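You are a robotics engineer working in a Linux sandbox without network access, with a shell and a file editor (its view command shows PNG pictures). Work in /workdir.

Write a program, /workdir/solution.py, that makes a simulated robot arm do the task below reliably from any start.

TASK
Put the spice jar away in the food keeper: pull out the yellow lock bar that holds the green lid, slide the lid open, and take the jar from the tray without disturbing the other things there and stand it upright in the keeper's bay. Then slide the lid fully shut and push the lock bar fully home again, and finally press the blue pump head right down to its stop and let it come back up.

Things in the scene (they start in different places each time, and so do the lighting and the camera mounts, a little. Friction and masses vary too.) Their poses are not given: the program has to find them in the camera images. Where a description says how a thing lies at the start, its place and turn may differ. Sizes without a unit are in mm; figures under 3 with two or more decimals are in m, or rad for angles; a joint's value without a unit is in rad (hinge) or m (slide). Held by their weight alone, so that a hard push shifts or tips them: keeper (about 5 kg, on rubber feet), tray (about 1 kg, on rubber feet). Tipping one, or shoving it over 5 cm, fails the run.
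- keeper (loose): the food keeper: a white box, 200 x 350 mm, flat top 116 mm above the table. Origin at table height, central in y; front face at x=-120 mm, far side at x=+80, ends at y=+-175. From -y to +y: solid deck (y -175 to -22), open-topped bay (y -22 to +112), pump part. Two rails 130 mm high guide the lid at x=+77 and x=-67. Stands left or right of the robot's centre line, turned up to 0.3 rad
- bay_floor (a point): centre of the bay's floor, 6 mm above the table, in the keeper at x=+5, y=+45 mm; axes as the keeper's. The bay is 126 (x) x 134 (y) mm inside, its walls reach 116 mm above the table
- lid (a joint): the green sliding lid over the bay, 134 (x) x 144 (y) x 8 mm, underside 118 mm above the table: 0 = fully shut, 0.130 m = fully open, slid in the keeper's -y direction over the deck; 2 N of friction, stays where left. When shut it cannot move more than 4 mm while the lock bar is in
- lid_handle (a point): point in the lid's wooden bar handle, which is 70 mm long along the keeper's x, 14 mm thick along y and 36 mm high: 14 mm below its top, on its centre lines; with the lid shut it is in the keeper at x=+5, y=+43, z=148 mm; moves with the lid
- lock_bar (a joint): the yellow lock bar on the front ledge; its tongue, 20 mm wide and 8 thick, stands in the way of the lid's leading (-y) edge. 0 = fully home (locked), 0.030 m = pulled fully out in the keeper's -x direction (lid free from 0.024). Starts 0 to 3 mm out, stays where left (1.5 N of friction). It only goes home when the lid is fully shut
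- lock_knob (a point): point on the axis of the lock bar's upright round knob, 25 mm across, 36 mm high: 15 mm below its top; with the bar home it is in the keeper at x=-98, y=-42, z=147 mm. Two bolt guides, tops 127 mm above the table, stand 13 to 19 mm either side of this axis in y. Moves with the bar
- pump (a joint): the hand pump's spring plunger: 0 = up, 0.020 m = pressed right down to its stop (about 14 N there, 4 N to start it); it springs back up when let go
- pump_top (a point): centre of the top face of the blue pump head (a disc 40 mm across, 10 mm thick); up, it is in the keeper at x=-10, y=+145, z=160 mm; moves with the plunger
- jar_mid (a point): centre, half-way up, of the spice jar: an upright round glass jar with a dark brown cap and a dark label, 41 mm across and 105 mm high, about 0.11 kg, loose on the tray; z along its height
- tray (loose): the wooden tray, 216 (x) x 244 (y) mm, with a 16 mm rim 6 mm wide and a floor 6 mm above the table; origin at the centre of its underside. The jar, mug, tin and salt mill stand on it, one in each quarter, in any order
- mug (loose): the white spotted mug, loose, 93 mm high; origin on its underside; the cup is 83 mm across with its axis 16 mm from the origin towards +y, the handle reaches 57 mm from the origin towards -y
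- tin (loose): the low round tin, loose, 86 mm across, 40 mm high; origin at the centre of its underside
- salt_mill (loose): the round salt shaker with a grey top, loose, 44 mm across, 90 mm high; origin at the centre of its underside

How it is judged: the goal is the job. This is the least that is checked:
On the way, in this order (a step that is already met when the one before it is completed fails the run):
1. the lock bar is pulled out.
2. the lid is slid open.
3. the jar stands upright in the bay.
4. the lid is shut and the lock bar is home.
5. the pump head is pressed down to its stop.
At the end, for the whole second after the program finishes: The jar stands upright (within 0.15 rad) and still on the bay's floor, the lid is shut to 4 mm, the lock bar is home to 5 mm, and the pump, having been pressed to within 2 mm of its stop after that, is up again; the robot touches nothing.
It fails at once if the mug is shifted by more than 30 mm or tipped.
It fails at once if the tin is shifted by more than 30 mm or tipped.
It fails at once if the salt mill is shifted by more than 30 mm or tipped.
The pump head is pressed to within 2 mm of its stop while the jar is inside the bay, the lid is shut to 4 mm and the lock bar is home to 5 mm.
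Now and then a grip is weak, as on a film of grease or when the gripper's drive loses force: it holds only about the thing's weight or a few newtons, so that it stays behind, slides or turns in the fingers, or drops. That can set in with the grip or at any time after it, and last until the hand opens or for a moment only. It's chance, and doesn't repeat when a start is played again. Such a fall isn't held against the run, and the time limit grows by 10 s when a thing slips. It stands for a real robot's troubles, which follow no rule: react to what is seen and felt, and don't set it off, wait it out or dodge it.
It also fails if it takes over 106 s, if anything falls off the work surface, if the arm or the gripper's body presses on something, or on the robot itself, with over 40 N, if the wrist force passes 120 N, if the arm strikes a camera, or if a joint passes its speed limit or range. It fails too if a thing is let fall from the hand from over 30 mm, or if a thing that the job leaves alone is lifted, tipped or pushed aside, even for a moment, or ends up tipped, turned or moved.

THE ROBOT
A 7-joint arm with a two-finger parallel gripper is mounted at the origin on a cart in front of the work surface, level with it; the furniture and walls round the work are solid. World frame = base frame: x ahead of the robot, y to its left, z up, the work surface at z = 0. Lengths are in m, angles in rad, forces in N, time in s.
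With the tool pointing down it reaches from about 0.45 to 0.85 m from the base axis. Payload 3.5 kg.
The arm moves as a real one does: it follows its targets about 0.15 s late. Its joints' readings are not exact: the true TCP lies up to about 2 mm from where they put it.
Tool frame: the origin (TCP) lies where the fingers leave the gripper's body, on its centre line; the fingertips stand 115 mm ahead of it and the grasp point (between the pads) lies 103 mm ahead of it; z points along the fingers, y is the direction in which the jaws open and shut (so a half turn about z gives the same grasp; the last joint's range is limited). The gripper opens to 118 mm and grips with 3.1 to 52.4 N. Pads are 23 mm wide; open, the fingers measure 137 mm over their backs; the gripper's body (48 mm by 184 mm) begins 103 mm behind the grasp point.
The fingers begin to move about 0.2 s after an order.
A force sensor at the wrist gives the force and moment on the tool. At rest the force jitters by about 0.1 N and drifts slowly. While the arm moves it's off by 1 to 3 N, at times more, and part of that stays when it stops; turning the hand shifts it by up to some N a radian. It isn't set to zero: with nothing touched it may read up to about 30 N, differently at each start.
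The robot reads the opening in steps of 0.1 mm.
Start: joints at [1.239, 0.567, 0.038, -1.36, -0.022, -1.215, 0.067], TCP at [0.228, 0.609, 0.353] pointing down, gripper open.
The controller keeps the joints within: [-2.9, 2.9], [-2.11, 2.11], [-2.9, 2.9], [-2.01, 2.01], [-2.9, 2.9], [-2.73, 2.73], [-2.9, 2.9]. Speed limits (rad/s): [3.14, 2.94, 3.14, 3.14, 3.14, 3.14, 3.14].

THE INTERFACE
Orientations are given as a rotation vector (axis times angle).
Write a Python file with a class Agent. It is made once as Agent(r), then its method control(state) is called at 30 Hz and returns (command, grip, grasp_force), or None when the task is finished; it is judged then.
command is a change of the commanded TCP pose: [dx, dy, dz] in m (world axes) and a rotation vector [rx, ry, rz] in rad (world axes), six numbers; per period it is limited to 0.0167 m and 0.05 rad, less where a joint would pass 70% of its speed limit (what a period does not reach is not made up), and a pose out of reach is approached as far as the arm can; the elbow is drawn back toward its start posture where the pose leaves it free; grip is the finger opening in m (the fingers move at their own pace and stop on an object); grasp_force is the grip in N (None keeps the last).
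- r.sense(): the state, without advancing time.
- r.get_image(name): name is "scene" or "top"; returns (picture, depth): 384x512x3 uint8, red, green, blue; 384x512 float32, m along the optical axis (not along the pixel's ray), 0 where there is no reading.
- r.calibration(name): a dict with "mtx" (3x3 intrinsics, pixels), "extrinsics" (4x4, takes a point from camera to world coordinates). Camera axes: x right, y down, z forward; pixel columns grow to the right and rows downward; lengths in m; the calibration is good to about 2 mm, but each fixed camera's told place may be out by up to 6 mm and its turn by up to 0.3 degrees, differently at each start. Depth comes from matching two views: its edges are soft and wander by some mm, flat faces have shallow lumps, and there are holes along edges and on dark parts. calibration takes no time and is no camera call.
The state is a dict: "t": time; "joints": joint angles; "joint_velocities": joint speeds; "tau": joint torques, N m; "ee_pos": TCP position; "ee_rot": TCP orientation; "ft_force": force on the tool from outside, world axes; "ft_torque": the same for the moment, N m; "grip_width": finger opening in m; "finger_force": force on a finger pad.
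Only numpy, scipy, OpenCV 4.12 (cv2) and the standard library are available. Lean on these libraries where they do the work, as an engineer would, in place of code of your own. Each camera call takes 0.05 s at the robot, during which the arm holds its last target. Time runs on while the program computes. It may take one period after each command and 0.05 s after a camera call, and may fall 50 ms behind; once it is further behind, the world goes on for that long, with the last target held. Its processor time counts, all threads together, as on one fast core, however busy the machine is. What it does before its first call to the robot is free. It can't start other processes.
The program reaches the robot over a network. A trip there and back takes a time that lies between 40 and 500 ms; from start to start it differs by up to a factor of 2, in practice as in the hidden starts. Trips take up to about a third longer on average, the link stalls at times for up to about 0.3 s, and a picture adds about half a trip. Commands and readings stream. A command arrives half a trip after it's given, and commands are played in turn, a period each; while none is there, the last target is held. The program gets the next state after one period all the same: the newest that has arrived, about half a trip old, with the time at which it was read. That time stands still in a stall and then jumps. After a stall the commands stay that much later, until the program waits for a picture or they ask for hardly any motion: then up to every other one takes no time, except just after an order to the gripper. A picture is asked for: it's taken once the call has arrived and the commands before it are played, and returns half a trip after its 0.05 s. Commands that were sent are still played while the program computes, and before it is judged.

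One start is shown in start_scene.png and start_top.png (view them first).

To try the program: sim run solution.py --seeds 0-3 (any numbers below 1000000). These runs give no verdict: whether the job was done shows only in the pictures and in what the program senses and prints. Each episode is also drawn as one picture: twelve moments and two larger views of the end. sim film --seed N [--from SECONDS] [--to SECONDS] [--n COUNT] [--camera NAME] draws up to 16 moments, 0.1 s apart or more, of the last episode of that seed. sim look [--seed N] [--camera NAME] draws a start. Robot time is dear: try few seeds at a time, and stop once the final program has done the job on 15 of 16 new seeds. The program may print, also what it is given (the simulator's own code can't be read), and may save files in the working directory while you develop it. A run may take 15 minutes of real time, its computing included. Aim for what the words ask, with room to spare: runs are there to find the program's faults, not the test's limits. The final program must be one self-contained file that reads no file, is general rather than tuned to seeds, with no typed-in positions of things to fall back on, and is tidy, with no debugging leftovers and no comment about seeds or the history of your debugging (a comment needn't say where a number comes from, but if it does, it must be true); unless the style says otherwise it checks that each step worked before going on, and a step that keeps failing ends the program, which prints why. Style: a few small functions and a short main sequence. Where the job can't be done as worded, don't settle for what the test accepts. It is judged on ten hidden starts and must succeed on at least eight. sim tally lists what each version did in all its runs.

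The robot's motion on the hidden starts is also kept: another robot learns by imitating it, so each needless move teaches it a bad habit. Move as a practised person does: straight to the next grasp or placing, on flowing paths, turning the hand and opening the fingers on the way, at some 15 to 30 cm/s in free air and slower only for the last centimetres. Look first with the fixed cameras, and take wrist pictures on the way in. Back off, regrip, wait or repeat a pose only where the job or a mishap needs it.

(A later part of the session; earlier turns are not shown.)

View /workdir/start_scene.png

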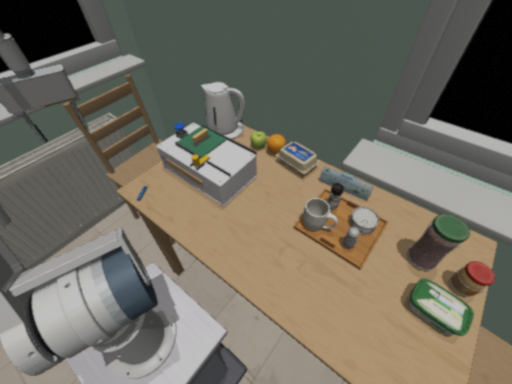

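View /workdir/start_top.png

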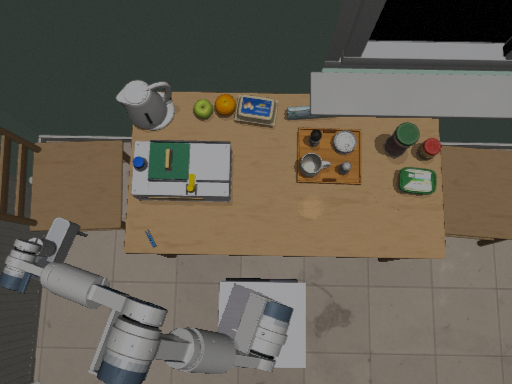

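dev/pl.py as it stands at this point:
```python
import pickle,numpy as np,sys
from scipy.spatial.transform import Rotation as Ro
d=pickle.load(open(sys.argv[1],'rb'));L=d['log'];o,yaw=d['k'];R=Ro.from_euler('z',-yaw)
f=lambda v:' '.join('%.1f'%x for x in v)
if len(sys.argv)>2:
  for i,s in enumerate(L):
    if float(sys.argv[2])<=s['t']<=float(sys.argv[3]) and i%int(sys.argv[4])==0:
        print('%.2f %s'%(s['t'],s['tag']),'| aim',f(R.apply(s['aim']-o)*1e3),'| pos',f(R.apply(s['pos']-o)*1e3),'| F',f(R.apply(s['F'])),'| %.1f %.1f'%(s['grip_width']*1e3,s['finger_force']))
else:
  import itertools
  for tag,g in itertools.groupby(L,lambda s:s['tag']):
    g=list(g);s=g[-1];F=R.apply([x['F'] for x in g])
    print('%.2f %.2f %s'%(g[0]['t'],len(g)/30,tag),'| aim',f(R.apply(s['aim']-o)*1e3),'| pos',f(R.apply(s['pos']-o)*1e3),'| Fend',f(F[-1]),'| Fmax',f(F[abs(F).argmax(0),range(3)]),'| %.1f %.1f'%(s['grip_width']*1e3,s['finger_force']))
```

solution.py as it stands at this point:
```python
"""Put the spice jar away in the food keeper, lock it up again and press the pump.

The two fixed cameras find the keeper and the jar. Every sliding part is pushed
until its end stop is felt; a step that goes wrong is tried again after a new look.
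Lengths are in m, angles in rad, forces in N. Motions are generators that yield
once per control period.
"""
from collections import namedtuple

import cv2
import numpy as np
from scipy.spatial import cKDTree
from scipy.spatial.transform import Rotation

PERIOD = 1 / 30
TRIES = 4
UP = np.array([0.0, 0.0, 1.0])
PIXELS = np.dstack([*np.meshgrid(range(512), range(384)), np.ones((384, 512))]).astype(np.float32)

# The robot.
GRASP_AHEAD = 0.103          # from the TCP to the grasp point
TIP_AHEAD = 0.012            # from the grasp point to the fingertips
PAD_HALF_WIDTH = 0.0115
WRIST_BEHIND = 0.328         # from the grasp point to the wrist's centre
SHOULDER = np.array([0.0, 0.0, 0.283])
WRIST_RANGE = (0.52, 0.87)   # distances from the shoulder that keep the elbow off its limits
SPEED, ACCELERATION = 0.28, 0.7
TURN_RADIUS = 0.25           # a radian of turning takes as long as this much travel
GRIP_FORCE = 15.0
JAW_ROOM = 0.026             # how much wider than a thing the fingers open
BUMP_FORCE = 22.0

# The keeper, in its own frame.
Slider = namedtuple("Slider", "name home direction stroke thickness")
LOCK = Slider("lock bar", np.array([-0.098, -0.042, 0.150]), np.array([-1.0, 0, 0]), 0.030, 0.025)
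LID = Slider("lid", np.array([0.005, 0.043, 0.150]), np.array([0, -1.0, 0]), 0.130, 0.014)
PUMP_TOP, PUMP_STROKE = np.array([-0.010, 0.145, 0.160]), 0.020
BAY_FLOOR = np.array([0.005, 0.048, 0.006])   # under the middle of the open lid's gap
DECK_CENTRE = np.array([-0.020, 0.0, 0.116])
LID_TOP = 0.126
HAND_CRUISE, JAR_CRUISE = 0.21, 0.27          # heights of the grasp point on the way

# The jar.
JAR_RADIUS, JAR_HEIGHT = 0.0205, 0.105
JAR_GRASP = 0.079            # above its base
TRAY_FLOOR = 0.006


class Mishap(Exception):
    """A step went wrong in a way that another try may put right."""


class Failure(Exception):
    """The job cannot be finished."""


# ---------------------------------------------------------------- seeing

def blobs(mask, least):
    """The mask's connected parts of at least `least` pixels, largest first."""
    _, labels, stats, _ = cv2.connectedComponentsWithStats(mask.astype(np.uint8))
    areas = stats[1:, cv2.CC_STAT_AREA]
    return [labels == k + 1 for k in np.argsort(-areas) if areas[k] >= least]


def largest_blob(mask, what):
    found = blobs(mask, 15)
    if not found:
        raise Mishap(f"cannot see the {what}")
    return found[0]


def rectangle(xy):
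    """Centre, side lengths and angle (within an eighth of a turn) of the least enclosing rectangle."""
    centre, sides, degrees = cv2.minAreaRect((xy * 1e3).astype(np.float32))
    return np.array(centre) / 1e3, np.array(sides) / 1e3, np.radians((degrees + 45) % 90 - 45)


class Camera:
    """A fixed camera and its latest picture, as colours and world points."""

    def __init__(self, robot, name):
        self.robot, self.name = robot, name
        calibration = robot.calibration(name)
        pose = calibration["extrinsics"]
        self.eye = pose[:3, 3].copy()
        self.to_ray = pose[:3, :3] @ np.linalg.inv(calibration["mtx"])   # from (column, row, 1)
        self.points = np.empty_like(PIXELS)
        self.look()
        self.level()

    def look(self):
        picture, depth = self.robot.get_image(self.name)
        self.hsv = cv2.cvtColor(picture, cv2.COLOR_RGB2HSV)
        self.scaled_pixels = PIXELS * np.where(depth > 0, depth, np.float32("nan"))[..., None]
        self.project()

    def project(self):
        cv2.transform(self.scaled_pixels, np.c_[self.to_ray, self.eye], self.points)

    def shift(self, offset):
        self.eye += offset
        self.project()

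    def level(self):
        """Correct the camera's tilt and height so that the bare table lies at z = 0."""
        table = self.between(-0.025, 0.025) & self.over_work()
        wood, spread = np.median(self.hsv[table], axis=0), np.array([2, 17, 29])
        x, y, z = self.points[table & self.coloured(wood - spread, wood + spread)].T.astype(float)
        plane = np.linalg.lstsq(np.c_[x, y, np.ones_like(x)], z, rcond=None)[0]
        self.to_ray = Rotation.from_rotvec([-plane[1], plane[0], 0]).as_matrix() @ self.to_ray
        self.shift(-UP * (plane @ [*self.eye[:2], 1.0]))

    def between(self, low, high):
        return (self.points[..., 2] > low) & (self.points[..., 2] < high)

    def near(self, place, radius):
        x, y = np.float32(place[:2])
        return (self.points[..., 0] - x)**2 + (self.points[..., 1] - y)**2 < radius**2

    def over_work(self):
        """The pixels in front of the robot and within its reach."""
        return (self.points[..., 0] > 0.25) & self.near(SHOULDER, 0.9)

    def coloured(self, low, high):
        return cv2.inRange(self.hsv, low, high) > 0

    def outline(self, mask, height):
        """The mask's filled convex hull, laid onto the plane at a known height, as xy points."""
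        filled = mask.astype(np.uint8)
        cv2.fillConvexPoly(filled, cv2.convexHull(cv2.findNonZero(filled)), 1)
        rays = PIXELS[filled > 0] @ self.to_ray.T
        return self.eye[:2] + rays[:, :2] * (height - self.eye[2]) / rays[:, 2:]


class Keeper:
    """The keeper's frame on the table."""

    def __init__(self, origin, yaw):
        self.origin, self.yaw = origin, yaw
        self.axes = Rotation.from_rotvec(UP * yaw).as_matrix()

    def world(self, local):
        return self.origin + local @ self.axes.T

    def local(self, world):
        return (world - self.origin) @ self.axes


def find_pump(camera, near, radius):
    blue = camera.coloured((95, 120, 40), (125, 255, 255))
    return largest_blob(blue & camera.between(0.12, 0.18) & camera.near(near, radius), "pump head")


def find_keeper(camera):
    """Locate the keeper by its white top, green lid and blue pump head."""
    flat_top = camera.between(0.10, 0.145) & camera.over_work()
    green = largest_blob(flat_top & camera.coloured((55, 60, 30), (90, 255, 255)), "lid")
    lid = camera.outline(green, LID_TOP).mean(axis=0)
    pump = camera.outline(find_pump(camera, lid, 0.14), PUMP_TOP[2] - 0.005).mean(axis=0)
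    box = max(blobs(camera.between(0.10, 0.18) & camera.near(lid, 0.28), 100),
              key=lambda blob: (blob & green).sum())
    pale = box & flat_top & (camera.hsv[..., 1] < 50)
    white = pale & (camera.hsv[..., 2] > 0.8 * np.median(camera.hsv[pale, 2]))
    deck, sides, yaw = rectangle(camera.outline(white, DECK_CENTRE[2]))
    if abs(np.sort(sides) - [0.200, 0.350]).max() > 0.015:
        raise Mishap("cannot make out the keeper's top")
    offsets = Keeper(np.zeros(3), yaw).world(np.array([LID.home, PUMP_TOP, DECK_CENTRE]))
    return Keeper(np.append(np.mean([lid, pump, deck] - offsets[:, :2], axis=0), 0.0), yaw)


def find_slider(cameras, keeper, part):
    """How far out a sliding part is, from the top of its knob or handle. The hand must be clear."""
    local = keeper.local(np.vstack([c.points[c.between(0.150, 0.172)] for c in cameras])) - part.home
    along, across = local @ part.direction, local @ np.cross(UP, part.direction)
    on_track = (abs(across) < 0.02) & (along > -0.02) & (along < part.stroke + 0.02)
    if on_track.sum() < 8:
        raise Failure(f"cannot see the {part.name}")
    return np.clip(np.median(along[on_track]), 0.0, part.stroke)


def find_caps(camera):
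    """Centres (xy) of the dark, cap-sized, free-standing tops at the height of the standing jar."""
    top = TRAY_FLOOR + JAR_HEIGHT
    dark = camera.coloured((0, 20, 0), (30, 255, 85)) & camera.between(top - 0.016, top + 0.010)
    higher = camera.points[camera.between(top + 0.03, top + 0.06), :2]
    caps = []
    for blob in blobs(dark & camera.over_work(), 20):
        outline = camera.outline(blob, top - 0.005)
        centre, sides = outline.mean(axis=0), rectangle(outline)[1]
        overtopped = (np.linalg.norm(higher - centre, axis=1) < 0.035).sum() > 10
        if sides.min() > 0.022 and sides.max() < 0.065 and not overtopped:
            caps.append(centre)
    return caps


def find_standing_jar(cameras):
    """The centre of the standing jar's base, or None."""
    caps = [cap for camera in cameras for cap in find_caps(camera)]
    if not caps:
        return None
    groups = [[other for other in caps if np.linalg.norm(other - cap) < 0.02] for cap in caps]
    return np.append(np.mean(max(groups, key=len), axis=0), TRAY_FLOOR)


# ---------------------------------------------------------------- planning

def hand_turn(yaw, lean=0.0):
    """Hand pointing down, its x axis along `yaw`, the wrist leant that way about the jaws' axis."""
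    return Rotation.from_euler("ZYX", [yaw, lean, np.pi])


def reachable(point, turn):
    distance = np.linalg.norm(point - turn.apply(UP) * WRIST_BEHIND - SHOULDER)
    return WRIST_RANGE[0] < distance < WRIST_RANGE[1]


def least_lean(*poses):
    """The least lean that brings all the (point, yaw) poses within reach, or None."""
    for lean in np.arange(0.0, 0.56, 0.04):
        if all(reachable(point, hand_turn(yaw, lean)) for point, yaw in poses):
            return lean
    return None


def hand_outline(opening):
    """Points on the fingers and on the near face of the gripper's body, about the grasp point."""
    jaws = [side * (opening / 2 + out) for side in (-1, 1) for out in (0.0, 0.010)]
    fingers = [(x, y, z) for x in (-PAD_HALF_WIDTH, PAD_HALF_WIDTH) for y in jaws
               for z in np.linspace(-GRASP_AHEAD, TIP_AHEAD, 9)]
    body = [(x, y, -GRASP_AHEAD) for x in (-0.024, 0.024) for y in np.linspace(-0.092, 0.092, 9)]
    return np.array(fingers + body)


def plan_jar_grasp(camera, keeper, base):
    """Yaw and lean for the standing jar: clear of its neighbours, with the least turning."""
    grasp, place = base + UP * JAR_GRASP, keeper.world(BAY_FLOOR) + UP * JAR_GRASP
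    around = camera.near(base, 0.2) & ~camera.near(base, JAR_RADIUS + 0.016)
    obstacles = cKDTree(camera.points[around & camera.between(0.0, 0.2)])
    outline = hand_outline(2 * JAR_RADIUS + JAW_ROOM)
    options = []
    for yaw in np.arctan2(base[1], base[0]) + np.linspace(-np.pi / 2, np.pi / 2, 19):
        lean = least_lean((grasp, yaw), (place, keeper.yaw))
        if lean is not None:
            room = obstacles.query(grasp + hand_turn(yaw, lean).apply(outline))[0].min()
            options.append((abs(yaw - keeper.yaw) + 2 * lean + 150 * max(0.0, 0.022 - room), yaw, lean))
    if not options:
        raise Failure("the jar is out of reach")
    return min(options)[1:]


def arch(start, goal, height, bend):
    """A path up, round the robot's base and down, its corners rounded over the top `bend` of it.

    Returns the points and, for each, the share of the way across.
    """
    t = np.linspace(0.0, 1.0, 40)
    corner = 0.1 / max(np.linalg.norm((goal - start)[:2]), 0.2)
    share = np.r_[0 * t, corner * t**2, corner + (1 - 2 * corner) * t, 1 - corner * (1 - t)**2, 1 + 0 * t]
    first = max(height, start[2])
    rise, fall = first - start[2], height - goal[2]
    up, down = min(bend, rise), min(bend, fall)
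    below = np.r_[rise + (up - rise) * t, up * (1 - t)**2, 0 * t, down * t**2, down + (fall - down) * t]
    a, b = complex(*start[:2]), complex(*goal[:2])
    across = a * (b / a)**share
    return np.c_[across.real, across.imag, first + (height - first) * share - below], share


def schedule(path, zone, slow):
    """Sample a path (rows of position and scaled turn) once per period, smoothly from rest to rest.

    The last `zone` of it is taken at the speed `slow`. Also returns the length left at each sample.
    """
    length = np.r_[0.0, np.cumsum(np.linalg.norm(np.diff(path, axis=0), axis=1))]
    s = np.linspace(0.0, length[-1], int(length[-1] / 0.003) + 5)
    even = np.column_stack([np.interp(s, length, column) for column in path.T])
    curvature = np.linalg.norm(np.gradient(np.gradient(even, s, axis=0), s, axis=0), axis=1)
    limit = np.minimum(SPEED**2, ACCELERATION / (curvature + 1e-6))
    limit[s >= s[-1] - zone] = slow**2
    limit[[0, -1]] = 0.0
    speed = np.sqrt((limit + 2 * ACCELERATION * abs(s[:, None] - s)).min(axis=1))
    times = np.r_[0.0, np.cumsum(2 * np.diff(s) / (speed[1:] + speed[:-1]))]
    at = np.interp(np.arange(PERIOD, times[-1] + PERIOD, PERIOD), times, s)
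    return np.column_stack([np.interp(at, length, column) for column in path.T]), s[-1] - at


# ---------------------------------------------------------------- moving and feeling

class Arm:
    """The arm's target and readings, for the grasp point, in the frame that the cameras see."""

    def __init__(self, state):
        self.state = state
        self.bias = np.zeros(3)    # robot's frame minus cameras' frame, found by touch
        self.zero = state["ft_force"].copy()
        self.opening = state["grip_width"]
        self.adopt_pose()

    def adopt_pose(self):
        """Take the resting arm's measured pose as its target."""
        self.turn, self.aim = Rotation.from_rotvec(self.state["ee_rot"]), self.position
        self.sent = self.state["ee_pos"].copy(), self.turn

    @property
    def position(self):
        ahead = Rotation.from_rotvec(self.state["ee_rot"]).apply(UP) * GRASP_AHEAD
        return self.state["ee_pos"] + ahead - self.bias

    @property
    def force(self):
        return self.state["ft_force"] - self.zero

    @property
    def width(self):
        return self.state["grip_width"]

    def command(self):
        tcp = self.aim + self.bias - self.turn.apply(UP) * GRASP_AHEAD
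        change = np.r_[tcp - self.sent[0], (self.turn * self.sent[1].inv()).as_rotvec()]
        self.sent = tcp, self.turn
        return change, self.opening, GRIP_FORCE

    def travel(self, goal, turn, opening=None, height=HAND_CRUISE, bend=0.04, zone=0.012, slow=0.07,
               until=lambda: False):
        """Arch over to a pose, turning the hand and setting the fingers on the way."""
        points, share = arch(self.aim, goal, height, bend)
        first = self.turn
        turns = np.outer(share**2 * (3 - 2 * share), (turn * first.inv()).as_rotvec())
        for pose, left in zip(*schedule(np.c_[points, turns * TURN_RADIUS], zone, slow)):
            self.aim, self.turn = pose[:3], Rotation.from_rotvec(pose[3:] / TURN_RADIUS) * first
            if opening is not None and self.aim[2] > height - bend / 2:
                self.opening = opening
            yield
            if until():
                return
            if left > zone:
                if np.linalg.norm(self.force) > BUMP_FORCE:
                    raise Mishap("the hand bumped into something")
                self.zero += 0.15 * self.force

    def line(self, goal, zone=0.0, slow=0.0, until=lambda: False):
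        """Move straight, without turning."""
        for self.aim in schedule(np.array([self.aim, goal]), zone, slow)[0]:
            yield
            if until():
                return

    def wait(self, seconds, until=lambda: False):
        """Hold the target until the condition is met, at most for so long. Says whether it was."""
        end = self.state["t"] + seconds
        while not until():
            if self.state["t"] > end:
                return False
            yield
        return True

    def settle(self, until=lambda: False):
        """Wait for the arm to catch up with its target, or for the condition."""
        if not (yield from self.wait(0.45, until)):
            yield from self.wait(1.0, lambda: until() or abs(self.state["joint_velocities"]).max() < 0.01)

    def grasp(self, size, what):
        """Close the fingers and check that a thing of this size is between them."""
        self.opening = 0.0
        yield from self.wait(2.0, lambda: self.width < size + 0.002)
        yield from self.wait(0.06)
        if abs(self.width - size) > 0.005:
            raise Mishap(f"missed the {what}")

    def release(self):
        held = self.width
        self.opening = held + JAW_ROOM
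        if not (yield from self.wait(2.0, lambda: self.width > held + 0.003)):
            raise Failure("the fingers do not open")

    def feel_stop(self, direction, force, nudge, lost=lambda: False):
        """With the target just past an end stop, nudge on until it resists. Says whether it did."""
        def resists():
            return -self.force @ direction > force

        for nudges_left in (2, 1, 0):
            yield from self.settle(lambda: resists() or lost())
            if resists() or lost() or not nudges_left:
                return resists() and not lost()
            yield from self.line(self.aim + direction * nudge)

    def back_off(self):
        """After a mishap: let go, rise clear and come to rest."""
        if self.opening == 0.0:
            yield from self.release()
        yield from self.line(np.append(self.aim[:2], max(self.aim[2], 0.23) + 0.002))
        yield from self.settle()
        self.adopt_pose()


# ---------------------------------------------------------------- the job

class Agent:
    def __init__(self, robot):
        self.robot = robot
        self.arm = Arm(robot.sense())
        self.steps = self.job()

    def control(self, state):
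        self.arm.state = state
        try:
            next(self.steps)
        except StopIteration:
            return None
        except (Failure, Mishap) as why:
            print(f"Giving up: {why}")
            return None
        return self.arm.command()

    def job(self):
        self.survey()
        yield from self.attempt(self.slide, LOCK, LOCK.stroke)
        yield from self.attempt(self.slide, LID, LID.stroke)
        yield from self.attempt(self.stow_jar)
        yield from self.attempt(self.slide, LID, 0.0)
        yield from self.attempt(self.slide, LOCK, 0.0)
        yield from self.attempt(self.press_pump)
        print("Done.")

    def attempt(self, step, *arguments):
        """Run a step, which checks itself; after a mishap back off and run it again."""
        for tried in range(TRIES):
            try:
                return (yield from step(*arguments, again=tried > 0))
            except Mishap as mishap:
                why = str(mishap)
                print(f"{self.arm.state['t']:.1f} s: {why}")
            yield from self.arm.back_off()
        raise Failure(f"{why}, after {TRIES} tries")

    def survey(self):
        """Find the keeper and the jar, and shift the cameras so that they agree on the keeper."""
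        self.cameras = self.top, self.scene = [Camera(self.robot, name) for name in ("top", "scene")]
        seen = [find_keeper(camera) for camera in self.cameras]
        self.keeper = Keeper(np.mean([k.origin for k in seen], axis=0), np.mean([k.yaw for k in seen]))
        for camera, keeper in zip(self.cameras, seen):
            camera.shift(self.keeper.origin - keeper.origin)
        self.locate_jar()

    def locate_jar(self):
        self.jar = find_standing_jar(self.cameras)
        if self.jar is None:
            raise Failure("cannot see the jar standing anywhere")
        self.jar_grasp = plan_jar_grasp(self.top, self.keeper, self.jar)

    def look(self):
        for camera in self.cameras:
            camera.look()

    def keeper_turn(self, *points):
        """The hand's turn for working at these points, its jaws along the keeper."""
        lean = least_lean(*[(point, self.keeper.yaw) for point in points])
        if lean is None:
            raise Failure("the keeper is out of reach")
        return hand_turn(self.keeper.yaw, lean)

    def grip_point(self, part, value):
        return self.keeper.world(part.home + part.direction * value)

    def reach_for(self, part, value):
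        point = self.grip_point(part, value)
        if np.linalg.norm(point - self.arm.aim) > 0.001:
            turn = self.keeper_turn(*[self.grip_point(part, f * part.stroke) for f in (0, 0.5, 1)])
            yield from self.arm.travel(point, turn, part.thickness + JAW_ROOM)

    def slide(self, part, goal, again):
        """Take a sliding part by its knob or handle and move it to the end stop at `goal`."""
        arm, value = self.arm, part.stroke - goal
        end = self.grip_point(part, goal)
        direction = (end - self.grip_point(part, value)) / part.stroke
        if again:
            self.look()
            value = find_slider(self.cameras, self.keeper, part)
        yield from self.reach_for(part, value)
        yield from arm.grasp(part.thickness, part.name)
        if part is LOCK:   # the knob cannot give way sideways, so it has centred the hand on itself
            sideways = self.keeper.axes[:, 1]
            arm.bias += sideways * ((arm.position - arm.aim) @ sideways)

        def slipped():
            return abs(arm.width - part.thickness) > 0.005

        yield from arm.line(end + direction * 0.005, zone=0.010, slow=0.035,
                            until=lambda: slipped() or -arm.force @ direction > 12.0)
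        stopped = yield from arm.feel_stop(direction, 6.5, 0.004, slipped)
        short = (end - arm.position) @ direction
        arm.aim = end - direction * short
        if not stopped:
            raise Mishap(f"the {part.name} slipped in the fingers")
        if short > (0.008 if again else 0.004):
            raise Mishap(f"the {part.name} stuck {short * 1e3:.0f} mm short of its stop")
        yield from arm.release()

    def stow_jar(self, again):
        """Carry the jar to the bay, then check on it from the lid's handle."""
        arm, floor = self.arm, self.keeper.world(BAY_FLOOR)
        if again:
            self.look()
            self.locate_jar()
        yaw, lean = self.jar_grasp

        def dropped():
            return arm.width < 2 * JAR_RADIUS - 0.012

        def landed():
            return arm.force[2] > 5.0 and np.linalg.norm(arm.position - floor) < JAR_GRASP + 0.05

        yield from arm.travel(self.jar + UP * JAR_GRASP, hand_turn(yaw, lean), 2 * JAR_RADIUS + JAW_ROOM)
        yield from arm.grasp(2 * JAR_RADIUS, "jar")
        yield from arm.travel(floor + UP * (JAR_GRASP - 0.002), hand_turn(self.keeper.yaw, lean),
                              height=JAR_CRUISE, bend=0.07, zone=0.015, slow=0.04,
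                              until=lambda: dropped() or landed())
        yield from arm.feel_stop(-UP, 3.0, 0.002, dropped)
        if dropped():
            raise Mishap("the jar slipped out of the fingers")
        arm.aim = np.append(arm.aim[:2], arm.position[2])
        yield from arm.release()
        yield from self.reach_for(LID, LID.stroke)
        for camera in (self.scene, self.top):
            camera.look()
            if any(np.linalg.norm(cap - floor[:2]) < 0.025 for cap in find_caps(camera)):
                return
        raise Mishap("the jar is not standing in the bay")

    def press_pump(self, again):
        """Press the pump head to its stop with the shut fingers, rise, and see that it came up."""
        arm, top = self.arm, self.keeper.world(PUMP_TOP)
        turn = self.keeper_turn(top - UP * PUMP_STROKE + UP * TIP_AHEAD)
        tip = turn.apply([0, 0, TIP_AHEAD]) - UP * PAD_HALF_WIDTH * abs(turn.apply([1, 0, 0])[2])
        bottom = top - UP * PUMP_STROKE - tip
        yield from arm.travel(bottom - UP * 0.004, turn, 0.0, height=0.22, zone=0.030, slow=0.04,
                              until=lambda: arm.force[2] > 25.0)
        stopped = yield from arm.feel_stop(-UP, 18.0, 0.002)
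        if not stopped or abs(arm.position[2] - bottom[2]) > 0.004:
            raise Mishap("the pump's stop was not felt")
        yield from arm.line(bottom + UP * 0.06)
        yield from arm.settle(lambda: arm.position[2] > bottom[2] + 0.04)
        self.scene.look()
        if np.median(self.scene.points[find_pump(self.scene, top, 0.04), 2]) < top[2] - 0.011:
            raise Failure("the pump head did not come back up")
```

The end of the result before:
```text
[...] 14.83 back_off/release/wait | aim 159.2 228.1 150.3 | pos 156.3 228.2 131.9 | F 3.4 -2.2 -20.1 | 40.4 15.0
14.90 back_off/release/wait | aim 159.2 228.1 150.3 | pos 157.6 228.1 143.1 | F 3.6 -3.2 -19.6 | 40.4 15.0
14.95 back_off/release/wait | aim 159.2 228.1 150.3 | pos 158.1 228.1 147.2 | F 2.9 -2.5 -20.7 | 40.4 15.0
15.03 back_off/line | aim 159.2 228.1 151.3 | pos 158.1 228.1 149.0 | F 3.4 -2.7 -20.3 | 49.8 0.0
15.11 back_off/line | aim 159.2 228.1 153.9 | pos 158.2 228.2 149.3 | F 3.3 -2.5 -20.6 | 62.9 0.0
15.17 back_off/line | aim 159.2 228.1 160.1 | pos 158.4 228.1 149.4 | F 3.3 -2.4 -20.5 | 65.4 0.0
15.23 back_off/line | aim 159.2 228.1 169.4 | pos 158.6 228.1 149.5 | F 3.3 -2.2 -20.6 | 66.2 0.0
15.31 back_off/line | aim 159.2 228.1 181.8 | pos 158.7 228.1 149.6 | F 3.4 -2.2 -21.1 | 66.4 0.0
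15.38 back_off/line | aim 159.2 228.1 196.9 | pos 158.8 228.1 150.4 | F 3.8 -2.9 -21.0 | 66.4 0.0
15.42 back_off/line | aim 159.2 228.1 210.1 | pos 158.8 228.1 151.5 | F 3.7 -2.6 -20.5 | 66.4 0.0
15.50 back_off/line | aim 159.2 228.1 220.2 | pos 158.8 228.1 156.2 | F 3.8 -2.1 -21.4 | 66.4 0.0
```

```bash
cd /workdir; python3 - <<'E'
s=open('solution.py').read()
def rep(a,b):
    global s
    assert s.count(a)==1,a
    s=s.replace(a,b)
rep('''        first = self.turn
''','''        first, clear = self.turn, False
''')
rep('''            if left > zone:
''','''            clear |= self.position[2] > height - bend
            if clear and left > zone:   # in free air: guard, and keep the force sensor zeroed
''')
rep('''    def line(self, goal, zone=0.0, slow=0.0, until=lambda: False):
        """Move straight, without turning."""
        for self.aim in schedule(np.array([self.aim, goal]), zone, slow)[0]:
            yield
            if until():
                return
''','''    def line(self, goal):
        for self.aim in schedule(np.array([self.aim, goal]), 0.0, 0.0)[0]:
            yield

    def push(self, goal, direction, until):
        """Move a guided part straight along, giving way to the forces across its direction."""
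        given = np.zeros(3)
        for point in schedule(np.array([self.aim, goal]), 0.012, 0.04)[0]:
            given += GIVE * (self.force - direction * (self.force @ direction))
            self.aim = point + given
            yield
            if until():
                return
''')
rep("BUMP_FORCE = 22.0\n","BUMP_FORCE = 22.0\nGIVE = 6e-6                  # how far the target gives way in a period, per N\n")
rep('''        if abs(self.width - size) > 0.005:
            raise Mishap(f"missed the {what}")
''','''        if not self.holds(size):
            yield from self.release()
            raise Mishap(f"missed the {what}")

    def holds(self, size):
        return self.opening == 0.0 and abs(self.width - size) < 0.006
''')
rep('''        """After a mishap: let go, rise clear and come to rest."""
        if self.opening == 0.0:
            yield from self.release()
''','''        """After a mishap: rise clear and come to rest."""
''')
rep('''            return abs(arm.width - part.thickness) > 0.005

        yield from arm.line(end + direction * 0.005, zone=0.010, slow=0.035,
                            until=lambda: slipped() or -arm.force @ direction > 12.0)
        stopped = yield from arm.feel_stop(direction, 6.5, 0.004, slipped)
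        short = (end - arm.position) @ direction
        arm.aim = end - direction * short
''','''            return not arm.holds(part.thickness)

        yield from arm.push(end + direction * 0.007, direction,
                            until=lambda: slipped() or -arm.force @ direction > 12.0)
        stopped = yield from arm.feel_stop(direction, 6.5, 0.005, slipped)
        short = (end - arm.position) @ direction
        arm.aim = arm.position
        yield from arm.release()
''')
rep('''mm short of its stop")
        yield from arm.release()
''','''mm short of its stop")
''')
a=s.index("    def stow_jar");b=s.index("    def press_pump")
s=s[:a]+'''    def stow_jar(self, again):
        """Carry the jar to the bay, then check on it from the lid's handle."""
        arm, floor = self.arm, self.keeper.world(BAY_FLOOR)

        def dropped():
            return not arm.holds(2 * JAR_RADIUS)

        def landed():
            return arm.force[2] > 5.0 and np.linalg.norm(arm.position - floor) < JAR_GRASP + 0.05

        if dropped():
            if again:
                self.look()
                self.locate_jar()
            yield from arm.travel(self.jar + UP * JAR_GRASP, hand_turn(*self.jar_grasp), 2 * JAR_RADIUS + JAW_ROOM)
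            yield from arm.grasp(2 * JAR_RADIUS, "jar")
        yield from arm.travel(floor + UP * (JAR_GRASP - 0.001), hand_turn(self.keeper.yaw, self.jar_grasp[1]),
                              height=JAR_CRUISE, bend=0.07, zone=0.012, slow=0.04,
                              until=lambda: dropped() or landed())
        yield from arm.feel_stop(-UP, 3.0, 0.002, dropped)
        if dropped():
            raise Mishap("the jar slipped out of the fingers")
        arm.aim = arm.position
        yield from arm.release()
        yield from self.reach_for(LID, LID.stroke)
        for camera in (self.scene, self.top):
            camera.look()
            if any(np.linalg.norm(cap - floor[:2]) < 0.025 for cap in find_caps(camera)):
                return
        raise Mishap("the jar is not standing in the bay")

'''+s[b:]
rep("bottom - UP * 0.004, turn","bottom - UP * 0.003, turn")
open('solution.py','w').write(s)
E
cat > dev/sum.py <<'E'
import pickle,numpy as np,sys,itertools
from scipy.spatial.transform import Rotation as Ro
for fn in sys.argv[1:]:
    d=pickle.load(open(fn,'rb'));L=d['log'];o,yaw=d['k'];R=Ro.from_euler('z',-yaw);out=[]
    for closed,g in itertools.groupby(L,lambda s:s['op']==0):
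        g=list(g)
        if not closed: continue
        i=L.index(g[-1]) if False else next(k for k,s in enumerate(L) if s is g[-1]);h=g+L[i:i+12]
        F=R.apply([x['F'] for x in h]);ff=[x['finger_force'] for x in g[22:]] or [0]
        n=sum(1 for t,_ in itertools.groupby(g,lambda s:s['tag']) if t.endswith('feel_stop/line'))
        out.append('%s t%.1f end%s F%s ff%.0f n%d'%(g[-1]['tag'][:4],g[0]['t'],(R.apply(L[min(i+6,len(L)-1)]['pos']-o)*1e3).round(1).tolist(),F[abs(F).argmax(0),range(3)].round().astype(int).tolist(),min(ff),n))
    print(fn,*out,sep='\n   ')
E
mkdir -p old; mv data/run_* old/; cat solution.py dev/wrap.txt > dev/run.py; sim run dev/run.py --seeds 4-9 | grep -v drawn; python3 dev/sum.py data/run_*
```

```text
seed 4: ran (31.3 s, 0.57 s of it while the program computed)
  peaks (forces smoothed over 0.04 s; joint_speed as a share of its limit): {'wrist_N': 34.97, 'joint_speed': 0.23}
  printed:
    Done.
    /workdir/data/run_18365951.pkl keeper (array([0.544, 0.258, 0.   ]), np.float64(-0.26)) jar [ 0.533 -0.063  0.006] [-0.29  0.  ] bias [1.3 5.1 0. ] q4 -1.91
seed 5: ran (37.46 s, 0.17 s of it while the program computed)
  peaks (forces smoothed over 0.04 s; joint_speed as a share of its limit): {'wrist_N': 32.24, 'joint_speed': 0.2}
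  printed:
    16.6 s: the jar slipped out of the fingers
    Done.
    /workdir/data/run_18400057.pkl keeper (array([ 0.47 , -0.288,  0.   ]), np.float64(-0.13)) jar [0.543 0.225 0.006] [-0.13  0.  ] bias [-0.  -0.2  0. ] q4 -1.9
seed 6: ran (32.56 s, 0.32 s of it while the program computed)
  peaks (forces smoothed over 0.04 s; joint_speed as a share of its limit): {'wrist_N': 28.77, 'joint_speed': 0.24}
  printed:
    Done.
    /workdir/data/run_18388889.pkl keeper (array([0.573, 0.254, 0.   ]), np.float64(-0.08)) jar [ 0.475 -0.238  0.006] [-0.12  0.  ] bias [0.2 3.1 0. ] q4 -1.9
seed 7: ran (38.02 s, 0.31 s of it while the program computed)
  peaks (forces smoothed over 0.04 s; joint_speed as a share of its limit): {'wrist_N': 29.0, 'joint_speed': 0.29}
  printed:
    Done.
    /workdir/data/run_18406254.pkl keeper (array([ 0.511, -0.247,  0.   ]), np.float64(-0.17)) jar [0.552 0.207 0.006] [-0.69  0.  ] bias [0.5 2.8 0. ] q4 -1.92
seed 8: ran (2.17 s, 0.13 s of it while the program computed)
  peaks (forces smoothed over 0.04 s; joint_speed as a share of its limit): {'wrist_N': 0.1, 'joint_speed': 0.0}
  printed:
    Giving up: cannot make out the keeper's top
    /workdir/data/run_18396850.pkl keeper None jar None 0 bias [0. 0. 0.] q4 -1.36
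seed 9: ran (33.22 s)
  peaks (forces smoothed over 0.04 s; joint_speed as a share of its limit): {'wrist_N': 32.92, 'joint_speed': 0.21}
  printed:
    Done.
    /workdir/data/run_18462578.pkl keeper (array([ 0.441, -0.26 ,  0.   ]), np.float64(0.16)) jar [0.45  0.058 0.006] [0.13 0.16] bias [-0.4  2.5  0. ] q4 -1.93
6 run
data/run_18365951.pkl
   slid t3.7 end[-127.8, -41.3, 150.7] F[19, 24, 35] ff15 n0
   slid t7.4 end[6.0, -86.7, 150.4] F[-9, 18, 25] ff15 n0
   stow t12.0 end[5.7, 48.5, 86.3] F[-2, 2, 12] ff15 n0
   slid t18.4 end[4.8, 43.6, 150.8] F[-11, 9, 23] ff15 n0
   slid t23.2 end[-97.3, -42.0, 151.2] F[-14, -5, 27] ff15 n0
    t25.7 end[-13.5, 146.3, 193.9] F[10, -5, 21] ff0 n1
data/run_18388889.pkl
   slid t3.4 end[-127.9, -41.4, 150.6] F[18, 16, 29] ff15 n0
   slid t7.2 end[5.5, -87.2, 150.6] F[-11, 19, 27] ff15 n0
   stow t12.4 end[6.3, 48.0, 86.2] F[-2, -2, 13] ff15 n0
   slid t20.0 end[5.5, 43.2, 151.2] F[-6, -8, 19] ff15 n0
   slid t24.7 end[-97.4, -42.1, 151.3] F[-15, 6, 25] ff15 n0
    t27.1 end[-13.3, 147.1, 194.9] F[9, -4, 22] ff0 n1
Traceback (most recent call last):
  File "/workdir/dev/sum.py", line 4, in <module>
    d=pickle.load(open(fn,'rb'));L=d['log'];o,yaw=d['k'];R=Ro.from_euler('z',-yaw);out=[]
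                                            ^^^^^
TypeError: cannot unpack non-iterable NoneType object
```

```bash
cd /workdir; python3 dev/sum.py data/run_1840* data/run_1846*; python3 dev/pl.py data/run_18400057.pkl 14.5 17.6 2; python3 dev/pl.py data/run_18406254.pkl; python3 - <<'E'
import pickle,cv2,numpy as np
d=pickle.load(open('data/run_18396850.pkl','rb'));e=pickle.load(open('data/run_18400057.pkl','rb'))
r=lambda p:p[2][0][60:300,90:450,::-1]
cv2.imwrite('pics/a.png',cv2.resize(np.vstack([np.hstack([r(p) for p in d['pics']]),np.hstack([r(p) for p in e['pics'][2:4]])]),None,fx=2.3,fy=2.3,interpolation=cv2.INTER_CUBIC))
E
```

View /workdir/pics/a.png

```text
data/run_18400057.pkl
   slid t5.5 end[-125.9, -42.0, 150.6] F[15, -16, 27] ff15 n0
   slid t8.9 end[6.0, -87.3, 150.1] F[-9, 11, 32] ff15 n0
   back t15.1 end[15.5, 518.2, 234.7] F[-3, 1, 6] ff0 n0
   stow t18.9 end[7.1, 47.5, 89.4] F[-4, 5, 33] ff5 n0
   slid t25.5 end[5.5, 43.4, 151.2] F[-4, -17, 25] ff15 n0
   slid t29.7 end[-97.0, -42.2, 151.2] F[-11, 15, 30] ff15 n1
    t32.8 end[-11.5, 148.8, 193.6] F[6, -5, 30] ff0 n0
data/run_18406254.pkl
   slid t5.6 end[-128.0, -40.9, 150.4] F[12, 19, 29] ff15 n0
   slid t9.6 end[4.9, -86.5, 150.1] F[-8, 15, 26] ff15 n0
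   stow t16.1 end[5.1, 48.1, 80.7] F[2, 2, 9] ff0 n2
   slid t24.8 end[4.7, 45.6, 150.4] F[-7, 16, 27] ff15 n0
   slid t29.6 end[-97.5, -41.7, 151.3] F[-15, 31, 24] ff15 n1
    t33.1 end[-12.1, 147.0, 193.1] F[6, -4, 32] ff0 n0
data/run_18462578.pkl
   slid t5.4 end[-127.4, -42.3, 150.1] F[10, -7, 30] ff15 n0
   slid t9.1 end[6.9, -86.6, 150.9] F[8, 16, 27] ff15 n0
   stow t14.4 end[5.1, 47.8, 86.0] F[2, 4, 20] ff15 n0
   slid t20.7 end[3.6, 47.6, 151.8] F[-7, -12, 31] ff15 n0
   slid t25.1 end[-97.4, -41.0, 151.1] F[-9, 25, 24] ff15 n1
    t28.4 end[-8.4, 148.0, 196.7] F[4, -8, 23] ff0 n0
14.58 stow_jar/travel | aim 12.4 524.8 150.6 | pos 35.9 486.7 210.6 | F 0.5 -0.4 0.5 | 67.0 0.0
14.65 stow_jar/travel | aim 12.4 524.8 134.3 | pos 29.2 500.8 207.6 | F -0.2 1.0 0.8 | 67.0 0.0
14.72 stow_jar/travel | aim 12.4 524.8 119.9 | pos 23.7 511.6 202.2 | F 0.2 1.5 0.4 | 67.0 0.0
14.77 stow_jar/travel | aim 12.4 524.8 108.6 | pos 20.3 517.6 196.2 | F -0.3 0.5 -0.2 | 67.0 0.0
14.85 stow_jar/travel | aim 12.4 524.8 100.4 | pos 15.9 523.6 183.7 | F -0.0 -1.1 0.3 | 67.0 0.0
14.92 stow_jar/travel | aim 12.4 524.8 95.1 | pos 14.1 526.0 172.2 | F 0.7 -0.1 -0.7 | 67.0 0.0
14.98 stow_jar/travel | aim 12.4 524.8 90.5 | pos 13.6 527.4 159.2 | F 1.7 1.1 0.5 | 67.0 0.0
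15.05 stow_jar/travel | aim 12.4 524.8 87.0 | pos 13.2 528.3 144.6 | F -0.3 1.7 -0.0 | 67.0 0.0
15.09 stow_jar/travel | aim 12.4 524.8 85.0 | pos 12.9 528.6 135.2 | F -0.6 1.9 -0.6 | 67.0 0.0
15.18 stow_jar/grasp/wait | aim 12.4 524.8 85.0 | pos 12.6 527.9 117.1 | F -1.2 -0.3 -0.2 | 67.0 0.0
15.24 stow_jar/grasp/wait | aim 12.4 524.8 85.0 | pos 12.6 527.6 108.3 | F -1.1 -0.5 -0.8 | 67.0 0.0
15.26 stow_jar/grasp/wait | aim 12.4 524.8 85.0 | pos 12.6 527.5 106.2 | F -1.5 -0.2 -1.2 | 67.0 0.0
15.38 stow_jar/grasp/wait | aim 12.4 524.8 85.0 | pos 13.3 525.9 94.8 | F 0.2 -0.1 -1.4 | 67.0 0.0
15.46 stow_jar/grasp/wait | aim 12.4 524.8 85.0 | pos 13.2 525.5 90.3 | F -0.2 -0.2 -0.7 | 67.0 0.0
15.51 stow_jar/grasp/wait | aim 12.4 524.8 85.0 | pos 13.0 525.3 88.3 | F -0.3 -0.4 -1.5 | 67.0 0.0
15.59 stow_jar/grasp/wait | aim 12.4 524.8 85.0 | pos 12.9 525.2 86.7 | F -0.3 -0.4 -0.8 | 67.0 0.0
15.65 stow_jar/grasp/wait | aim 12.4 524.8 85.0 | pos 13.0 525.3 86.5 | F -0.1 -0.4 -0.5 | 63.2 0.0
15.70 stow_jar/grasp/wait | aim 12.4 524.8 85.0 | pos 13.0 525.2 86.5 | F -0.1 -0.4 -0.6 | 54.4 0.0
15.78 stow_jar/grasp/wait | aim 12.4 524.8 85.0 | pos 13.0 525.2 86.4 | F 0.5 -0.8 0.1 | 40.4 15.0
15.86 stow_jar/travel | aim 12.4 524.8 86.1 | pos 13.0 525.2 86.4 | F 0.5 0.2 3.3 | 40.4 15.0
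15.93 stow_jar/travel | aim 12.4 524.8 88.6 | pos 12.9 525.1 86.4 | F 0.3 0.6 5.0 | 40.4 15.0
15.98 stow_jar/travel | aim 12.4 524.8 94.8 | pos 12.7 525.1 86.2 | F -0.1 -0.3 0.1 | 40.6 6.3
16.05 stow_jar/travel | aim 12.4 524.8 104.1 | pos 12.6 525.0 85.9 | F -0.0 -0.1 -0.0 | 40.7 3.3
16.12 stow_jar/travel | aim 12.4 524.8 116.5 | pos 12.5 524.8 85.6 | F -0.1 -0.2 -0.0 | 40.7 3.2
16.18 stow_jar/travel | aim 12.4 524.8 132.1 | pos 12.4 524.8 85.5 | F -0.1 -0.3 -0.5 | 40.7 3.2
16.26 stow_jar/travel | aim 12.4 524.8 150.3 | pos 12.3 524.7 85.5 | F 0.0 -0.3 -0.5 | 40.7 3.2
16.32 stow_jar/travel | aim 12.4 524.8 169.0 | pos 11.9 524.4 85.7 | F 0.5 0.0 -1.4 | 40.7 3.2
16.38 stow_jar/travel | aim 12.4 524.8 187.7 | pos 9.9 523.1 87.4 | F -0.4 -0.1 -2.0 | 40.7 3.2
16.45 stow_jar/travel | aim 12.5 524.7 205.0 | pos 9.0 522.5 95.8 | F 0.5 -0.2 -2.2 | 40.7 3.2
16.52 stow_jar/travel | aim 13.4 522.5 219.6 | pos 10.1 523.1 108.2 | F -0.1 -0.2 -1.3 | 40.6 3.2
16.58 stow_jar/travel | aim 15.4 517.9 232.0 | pos 10.7 523.5 123.1 | F 0.3 1.1 -4.0 | 39.0 0.3
16.65 back_off/line | aim 15.4 517.9 233.4 | pos 10.9 523.7 139.9 | F -1.3 -0.6 -0.6 | 11.9 0.0
16.72 back_off/line | aim 15.4 517.9 234.0 | pos 11.2 523.8 158.1 | F 0.3 0.1 -0.5 | 2.9 0.0
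16.77 back_off/settle/wait | aim 15.4 517.9 234.0 | pos 11.3 524.0 172.1 | F -1.6 0.2 0.5 | 1.0 0.0
16.85 back_off/settle/wait | aim 15.4 517.9 234.0 | pos 11.5 524.1 194.5 | F -0.3 -0.6 -0.8 | 0.4 0.0
16.92 back_off/settle/wait | aim 15.4 517.9 234.0 | pos 11.7 523.8 210.3 | F -0.2 -0.8 -0.1 | 0.4 0.0
16.98 back_off/settle/wait | aim 15.4 517.9 234.0 | pos 12.5 522.4 221.4 | F 1.1 -0.1 2.3 | 0.4 0.0
17.06 back_off/settle/wait | aim 15.4 517.9 234.0 | pos 13.4 520.5 229.9 | F 0.5 -0.2 0.6 | 0.4 0.0
17.12 back_off/settle/wait | aim 15.4 517.9 234.0 | pos 13.8 519.4 232.1 | F 0.3 -0.8 0.1 | 0.4 0.0
17.18 back_off/settle/wait | aim 15.4 517.9 234.0 | pos 14.1 518.7 232.7 | F 0.3 -0.3 -0.5 | 0.4 0.0
17.23 back_off/settle/wait | aim 15.4 517.9 234.0 | pos 14.4 518.3 233.0 | F 0.2 -0.2 -0.4 | 0.4 0.0
17.32 back_off/settle/wait | aim 15.4 517.9 234.0 | pos 14.8 517.8 233.3 | F -0.4 -0.4 -0.1 | 0.4 0.0
0.00 4.63 slide/reach_for/travel | aim -98.0 -42.0 150.0 | pos -84.7 -21.5 201.7 | Fend -0.6 0.8 -0.8 | Fmax 2.2 -2.4 2.3 | 51.0 0.0
5.62 0.83 slide/grasp/wait | aim -98.0 -42.0 150.0 | pos -97.3 -40.8 150.5 | Fend -2.6 3.2 15.0 | Fmax -4.7 19.1 15.0 | 24.7 15.0
6.44 0.70 slide/push | aim -135.0 -41.6 153.0 | pos -103.9 -41.7 150.0 | Fend 0.8 -6.0 20.5 | Fmax -2.5 -6.0 28.7 | 24.7 15.0
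7.17 0.33 slide/feel_stop/settle/wait | aim -135.0 -41.6 153.0 | pos -125.6 -41.5 150.4 | Fend 1.1 -12.0 0.0 | Fmax 1.4 -12.0 17.0 | 24.7 15.0
7.49 0.57 slide/release/wait | aim -126.5 -41.5 150.4 | pos -128.5 -40.7 150.0 | Fend -0.7 0.5 1.0 | Fmax 12.1 -10.2 13.1 | 25.4 0.0
8.07 1.53 slide/reach_for/travel | aim 5.0 43.0 150.0 | pos -7.5 31.8 196.9 | Fend 0.5 1.7 0.8 | Fmax 1.8 1.7 -1.5 | 40.0 0.0
9.61 0.77 slide/grasp/wait | aim 5.0 43.0 150.0 | pos 5.5 43.8 150.1 | Fend -3.5 2.6 12.1 | Fmax -3.5 2.6 12.1 | 14.0 15.0
10.36 1.17 slide/push | aim 5.0 -94.0 152.1 | pos 5.0 -45.6 150.2 | Fend 4.7 3.9 -8.2 | Fmax -8.1 6.1 25.8 | 14.0 15.0
11.37 0.47 slide/feel_stop/settle/wait | aim 5.0 -94.0 152.1 | pos 4.9 -85.9 150.3 | Fend 5.3 2.5 -7.9 | Fmax 5.6 3.9 -9.0 | 14.0 15.0
12.00 0.77 slide/release/wait | aim 4.9 -86.4 150.2 | pos 5.0 -86.5 149.8 | Fend 1.5 7.5 7.0 | Fmax -4.2 16.2 22.2 | 14.3 3.1
12.72 3.33 stow_jar/travel | aim -33.8 454.9 85.0 | pos -30.5 453.6 172.9 | Fend -1.7 -0.5 1.0 | Fmax -3.0 -1.8 3.1 | 67.0 0.0
16.10 0.90 stow_jar/grasp/wait | aim -33.8 454.9 85.0 | pos -33.5 455.5 86.4 | Fend -0.3 -0.0 4.0 | Fmax -2.3 -1.3 4.0 | 40.4 15.0
17.02 3.53 stow_jar/travel | aim 5.0 48.0 84.0 | pos 7.7 50.5 141.7 | Fend -0.4 -0.5 -0.8 | Fmax 2.5 2.1 8.8 | 40.4 15.0
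20.54 0.70 stow_jar/feel_stop/settle/wait | aim 5.0 48.0 84.0 | pos 5.4 48.1 85.4 | Fend 0.4 -0.5 1.6 | Fmax 0.9 -1.7 -1.9 | 40.4 15.0
21.23 0.13 stow_jar/feel_stop/line | aim 5.0 48.0 82.0 | pos 5.5 47.8 85.3 | Fend 0.2 0.1 1.9 | Fmax 0.4 -0.2 1.9 | 40.4 15.0
21.38 0.47 stow_jar/feel_stop/settle/wait | aim 5.0 48.0 82.0 | pos 5.0 47.4 82.8 | Fend 0.6 -0.3 1.5 | Fmax 1.2 -0.5 2.1 | 40.4 15.0
21.85 0.13 stow_jar/feel_stop/line | aim 5.0 48.0 80.0 | pos 4.9 47.3 82.7 | Fend 0.6 0.1 1.4 | Fmax 0.7 0.1 1.8 | 40.4 15.0
21.94 0.50 stow_jar/feel_stop/settle/wait | aim 5.0 48.0 80.0 | pos 5.5 47.0 81.2 | Fend 0.3 -0.4 1.7 | Fmax 0.6 -0.4 2.1 | 40.4 15.0
22.40 0.57 stow_jar/release/wait | aim 5.5 47.0 81.1 | pos 5.0 48.1 80.7 | Fend 0.4 -0.4 0.5 | Fmax 0.9 -0.7 2.0 | 41.3 0.0
23.03 1.77 stow_jar/reach_for/travel | aim 5.0 -87.0 150.0 | pos 4.3 -81.1 194.1 | Fend -1.1 -0.7 -0.0 | Fmax -1.6 -1.9 -1.3 | 40.0 0.0
24.80 0.70 slide/grasp/wait | aim 5.0 -87.0 150.0 | pos 5.2 -86.4 150.5 | Fend -3.3 5.4 9.7 | Fmax -3.4 16.2 9.7 | 14.1 15.0
26.12 1.17 slide/push | aim 4.4 50.0 153.6 | pos 5.5 27.3 150.2 | Fend 0.5 -1.9 8.4 | Fmax -7.4 5.9 26.6 | 14.1 15.1
27.29 0.33 slide/feel_stop/settle/wait | aim 4.4 50.0 153.6 | pos 5.5 42.8 150.3 | Fend 3.2 -1.9 -2.9 | Fmax 3.2 -2.5 6.8 | 14.1 15.1
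27.56 0.50 slide/release/wait | aim 5.5 44.2 150.4 | pos 4.7 45.6 150.4 | Fend 4.0 -4.0 -11.3 | Fmax 6.0 -13.6 -16.3 | 14.1 15.0
28.12 1.53 slide/reach_for/travel | aim -128.0 -42.0 150.0 | pos -114.7 -36.2 198.9 | Fend -1.0 -1.7 -1.3 | Fmax 1.2 -1.7 -2.9 | 51.0 0.0
29.61 0.73 slide/grasp/wait | aim -128.0 -42.0 150.0 | pos -127.8 -40.4 151.1 | Fend -1.2 11.5 15.7 | Fmax -1.7 30.6 17.2 | 24.7 15.0
30.40 0.70 slide/push | aim -91.0 -40.5 152.1 | pos -115.1 -42.0 151.0 | Fend -1.3 13.9 21.2 | Fmax -3.4 14.8 23.6 | 24.7 15.0
31.06 0.53 slide/feel_stop/settle/wait | aim -91.0 -40.5 152.1 | pos -97.9 -41.7 151.3 | Fend -4.9 7.9 10.2 | Fmax -4.9 13.5 21.2 | 24.5 15.0
31.55 0.20 slide/feel_stop/line | aim -86.0 -40.5 152.1 | pos -97.9 -41.7 151.3 | Fend -5.3 7.5 8.7 | Fmax -5.3 7.9 9.7 | 24.5 15.0
31.82 0.30 slide/feel_stop/settle/wait | aim -86.0 -40.5 152.1 | pos -97.8 -41.7 151.4 | Fend -6.2 7.1 6.7 | Fmax -6.2 7.5 8.7 | 24.5 15.0
32.12 0.53 slide/release/wait | aim -97.6 -41.7 151.3 | pos -97.6 -41.9 150.6 | Fend -0.8 -0.9 -1.7 | Fmax -15.3 8.6 21.2 | 27.2 0.0
32.65 2.27 press_pump/travel | aim -10.0 145.0 149.0 | pos -9.1 145.5 166.9 | Fend 0.0 -2.6 6.4 | Fmax -2.0 -3.7 6.4 | 0.4 3.2
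34.92 0.40 press_pump/feel_stop/settle/wait | aim -10.0 145.0 149.0 | pos -9.1 145.5 153.2 | Fend -1.4 -2.9 13.4 | Fmax -1.5 -3.2 13.4 | 0.4 6.6
35.33 0.63 press_pump/line | aim -10.0 145.0 212.0 | pos -9.4 145.5 155.1 | Fend 5.8 -3.2 11.6 | Fmax 5.8 -3.2 31.8 | 0.4 5.9
35.96 0.23 press_pump/settle/wait | aim -10.0 145.0 212.0 | pos -12.3 146.7 188.6 | Fend 1.0 -1.2 1.6 | Fmax 5.8 -3.9 9.0 | 0.4 0.0
36.19 0.03  | aim -10.0 145.0 212.0 | pos -12.1 147.0 193.1 | Fend -0.0 -0.4 1.7 | Fmax -0.0 -0.4 1.7 | 0.4 0.0
```

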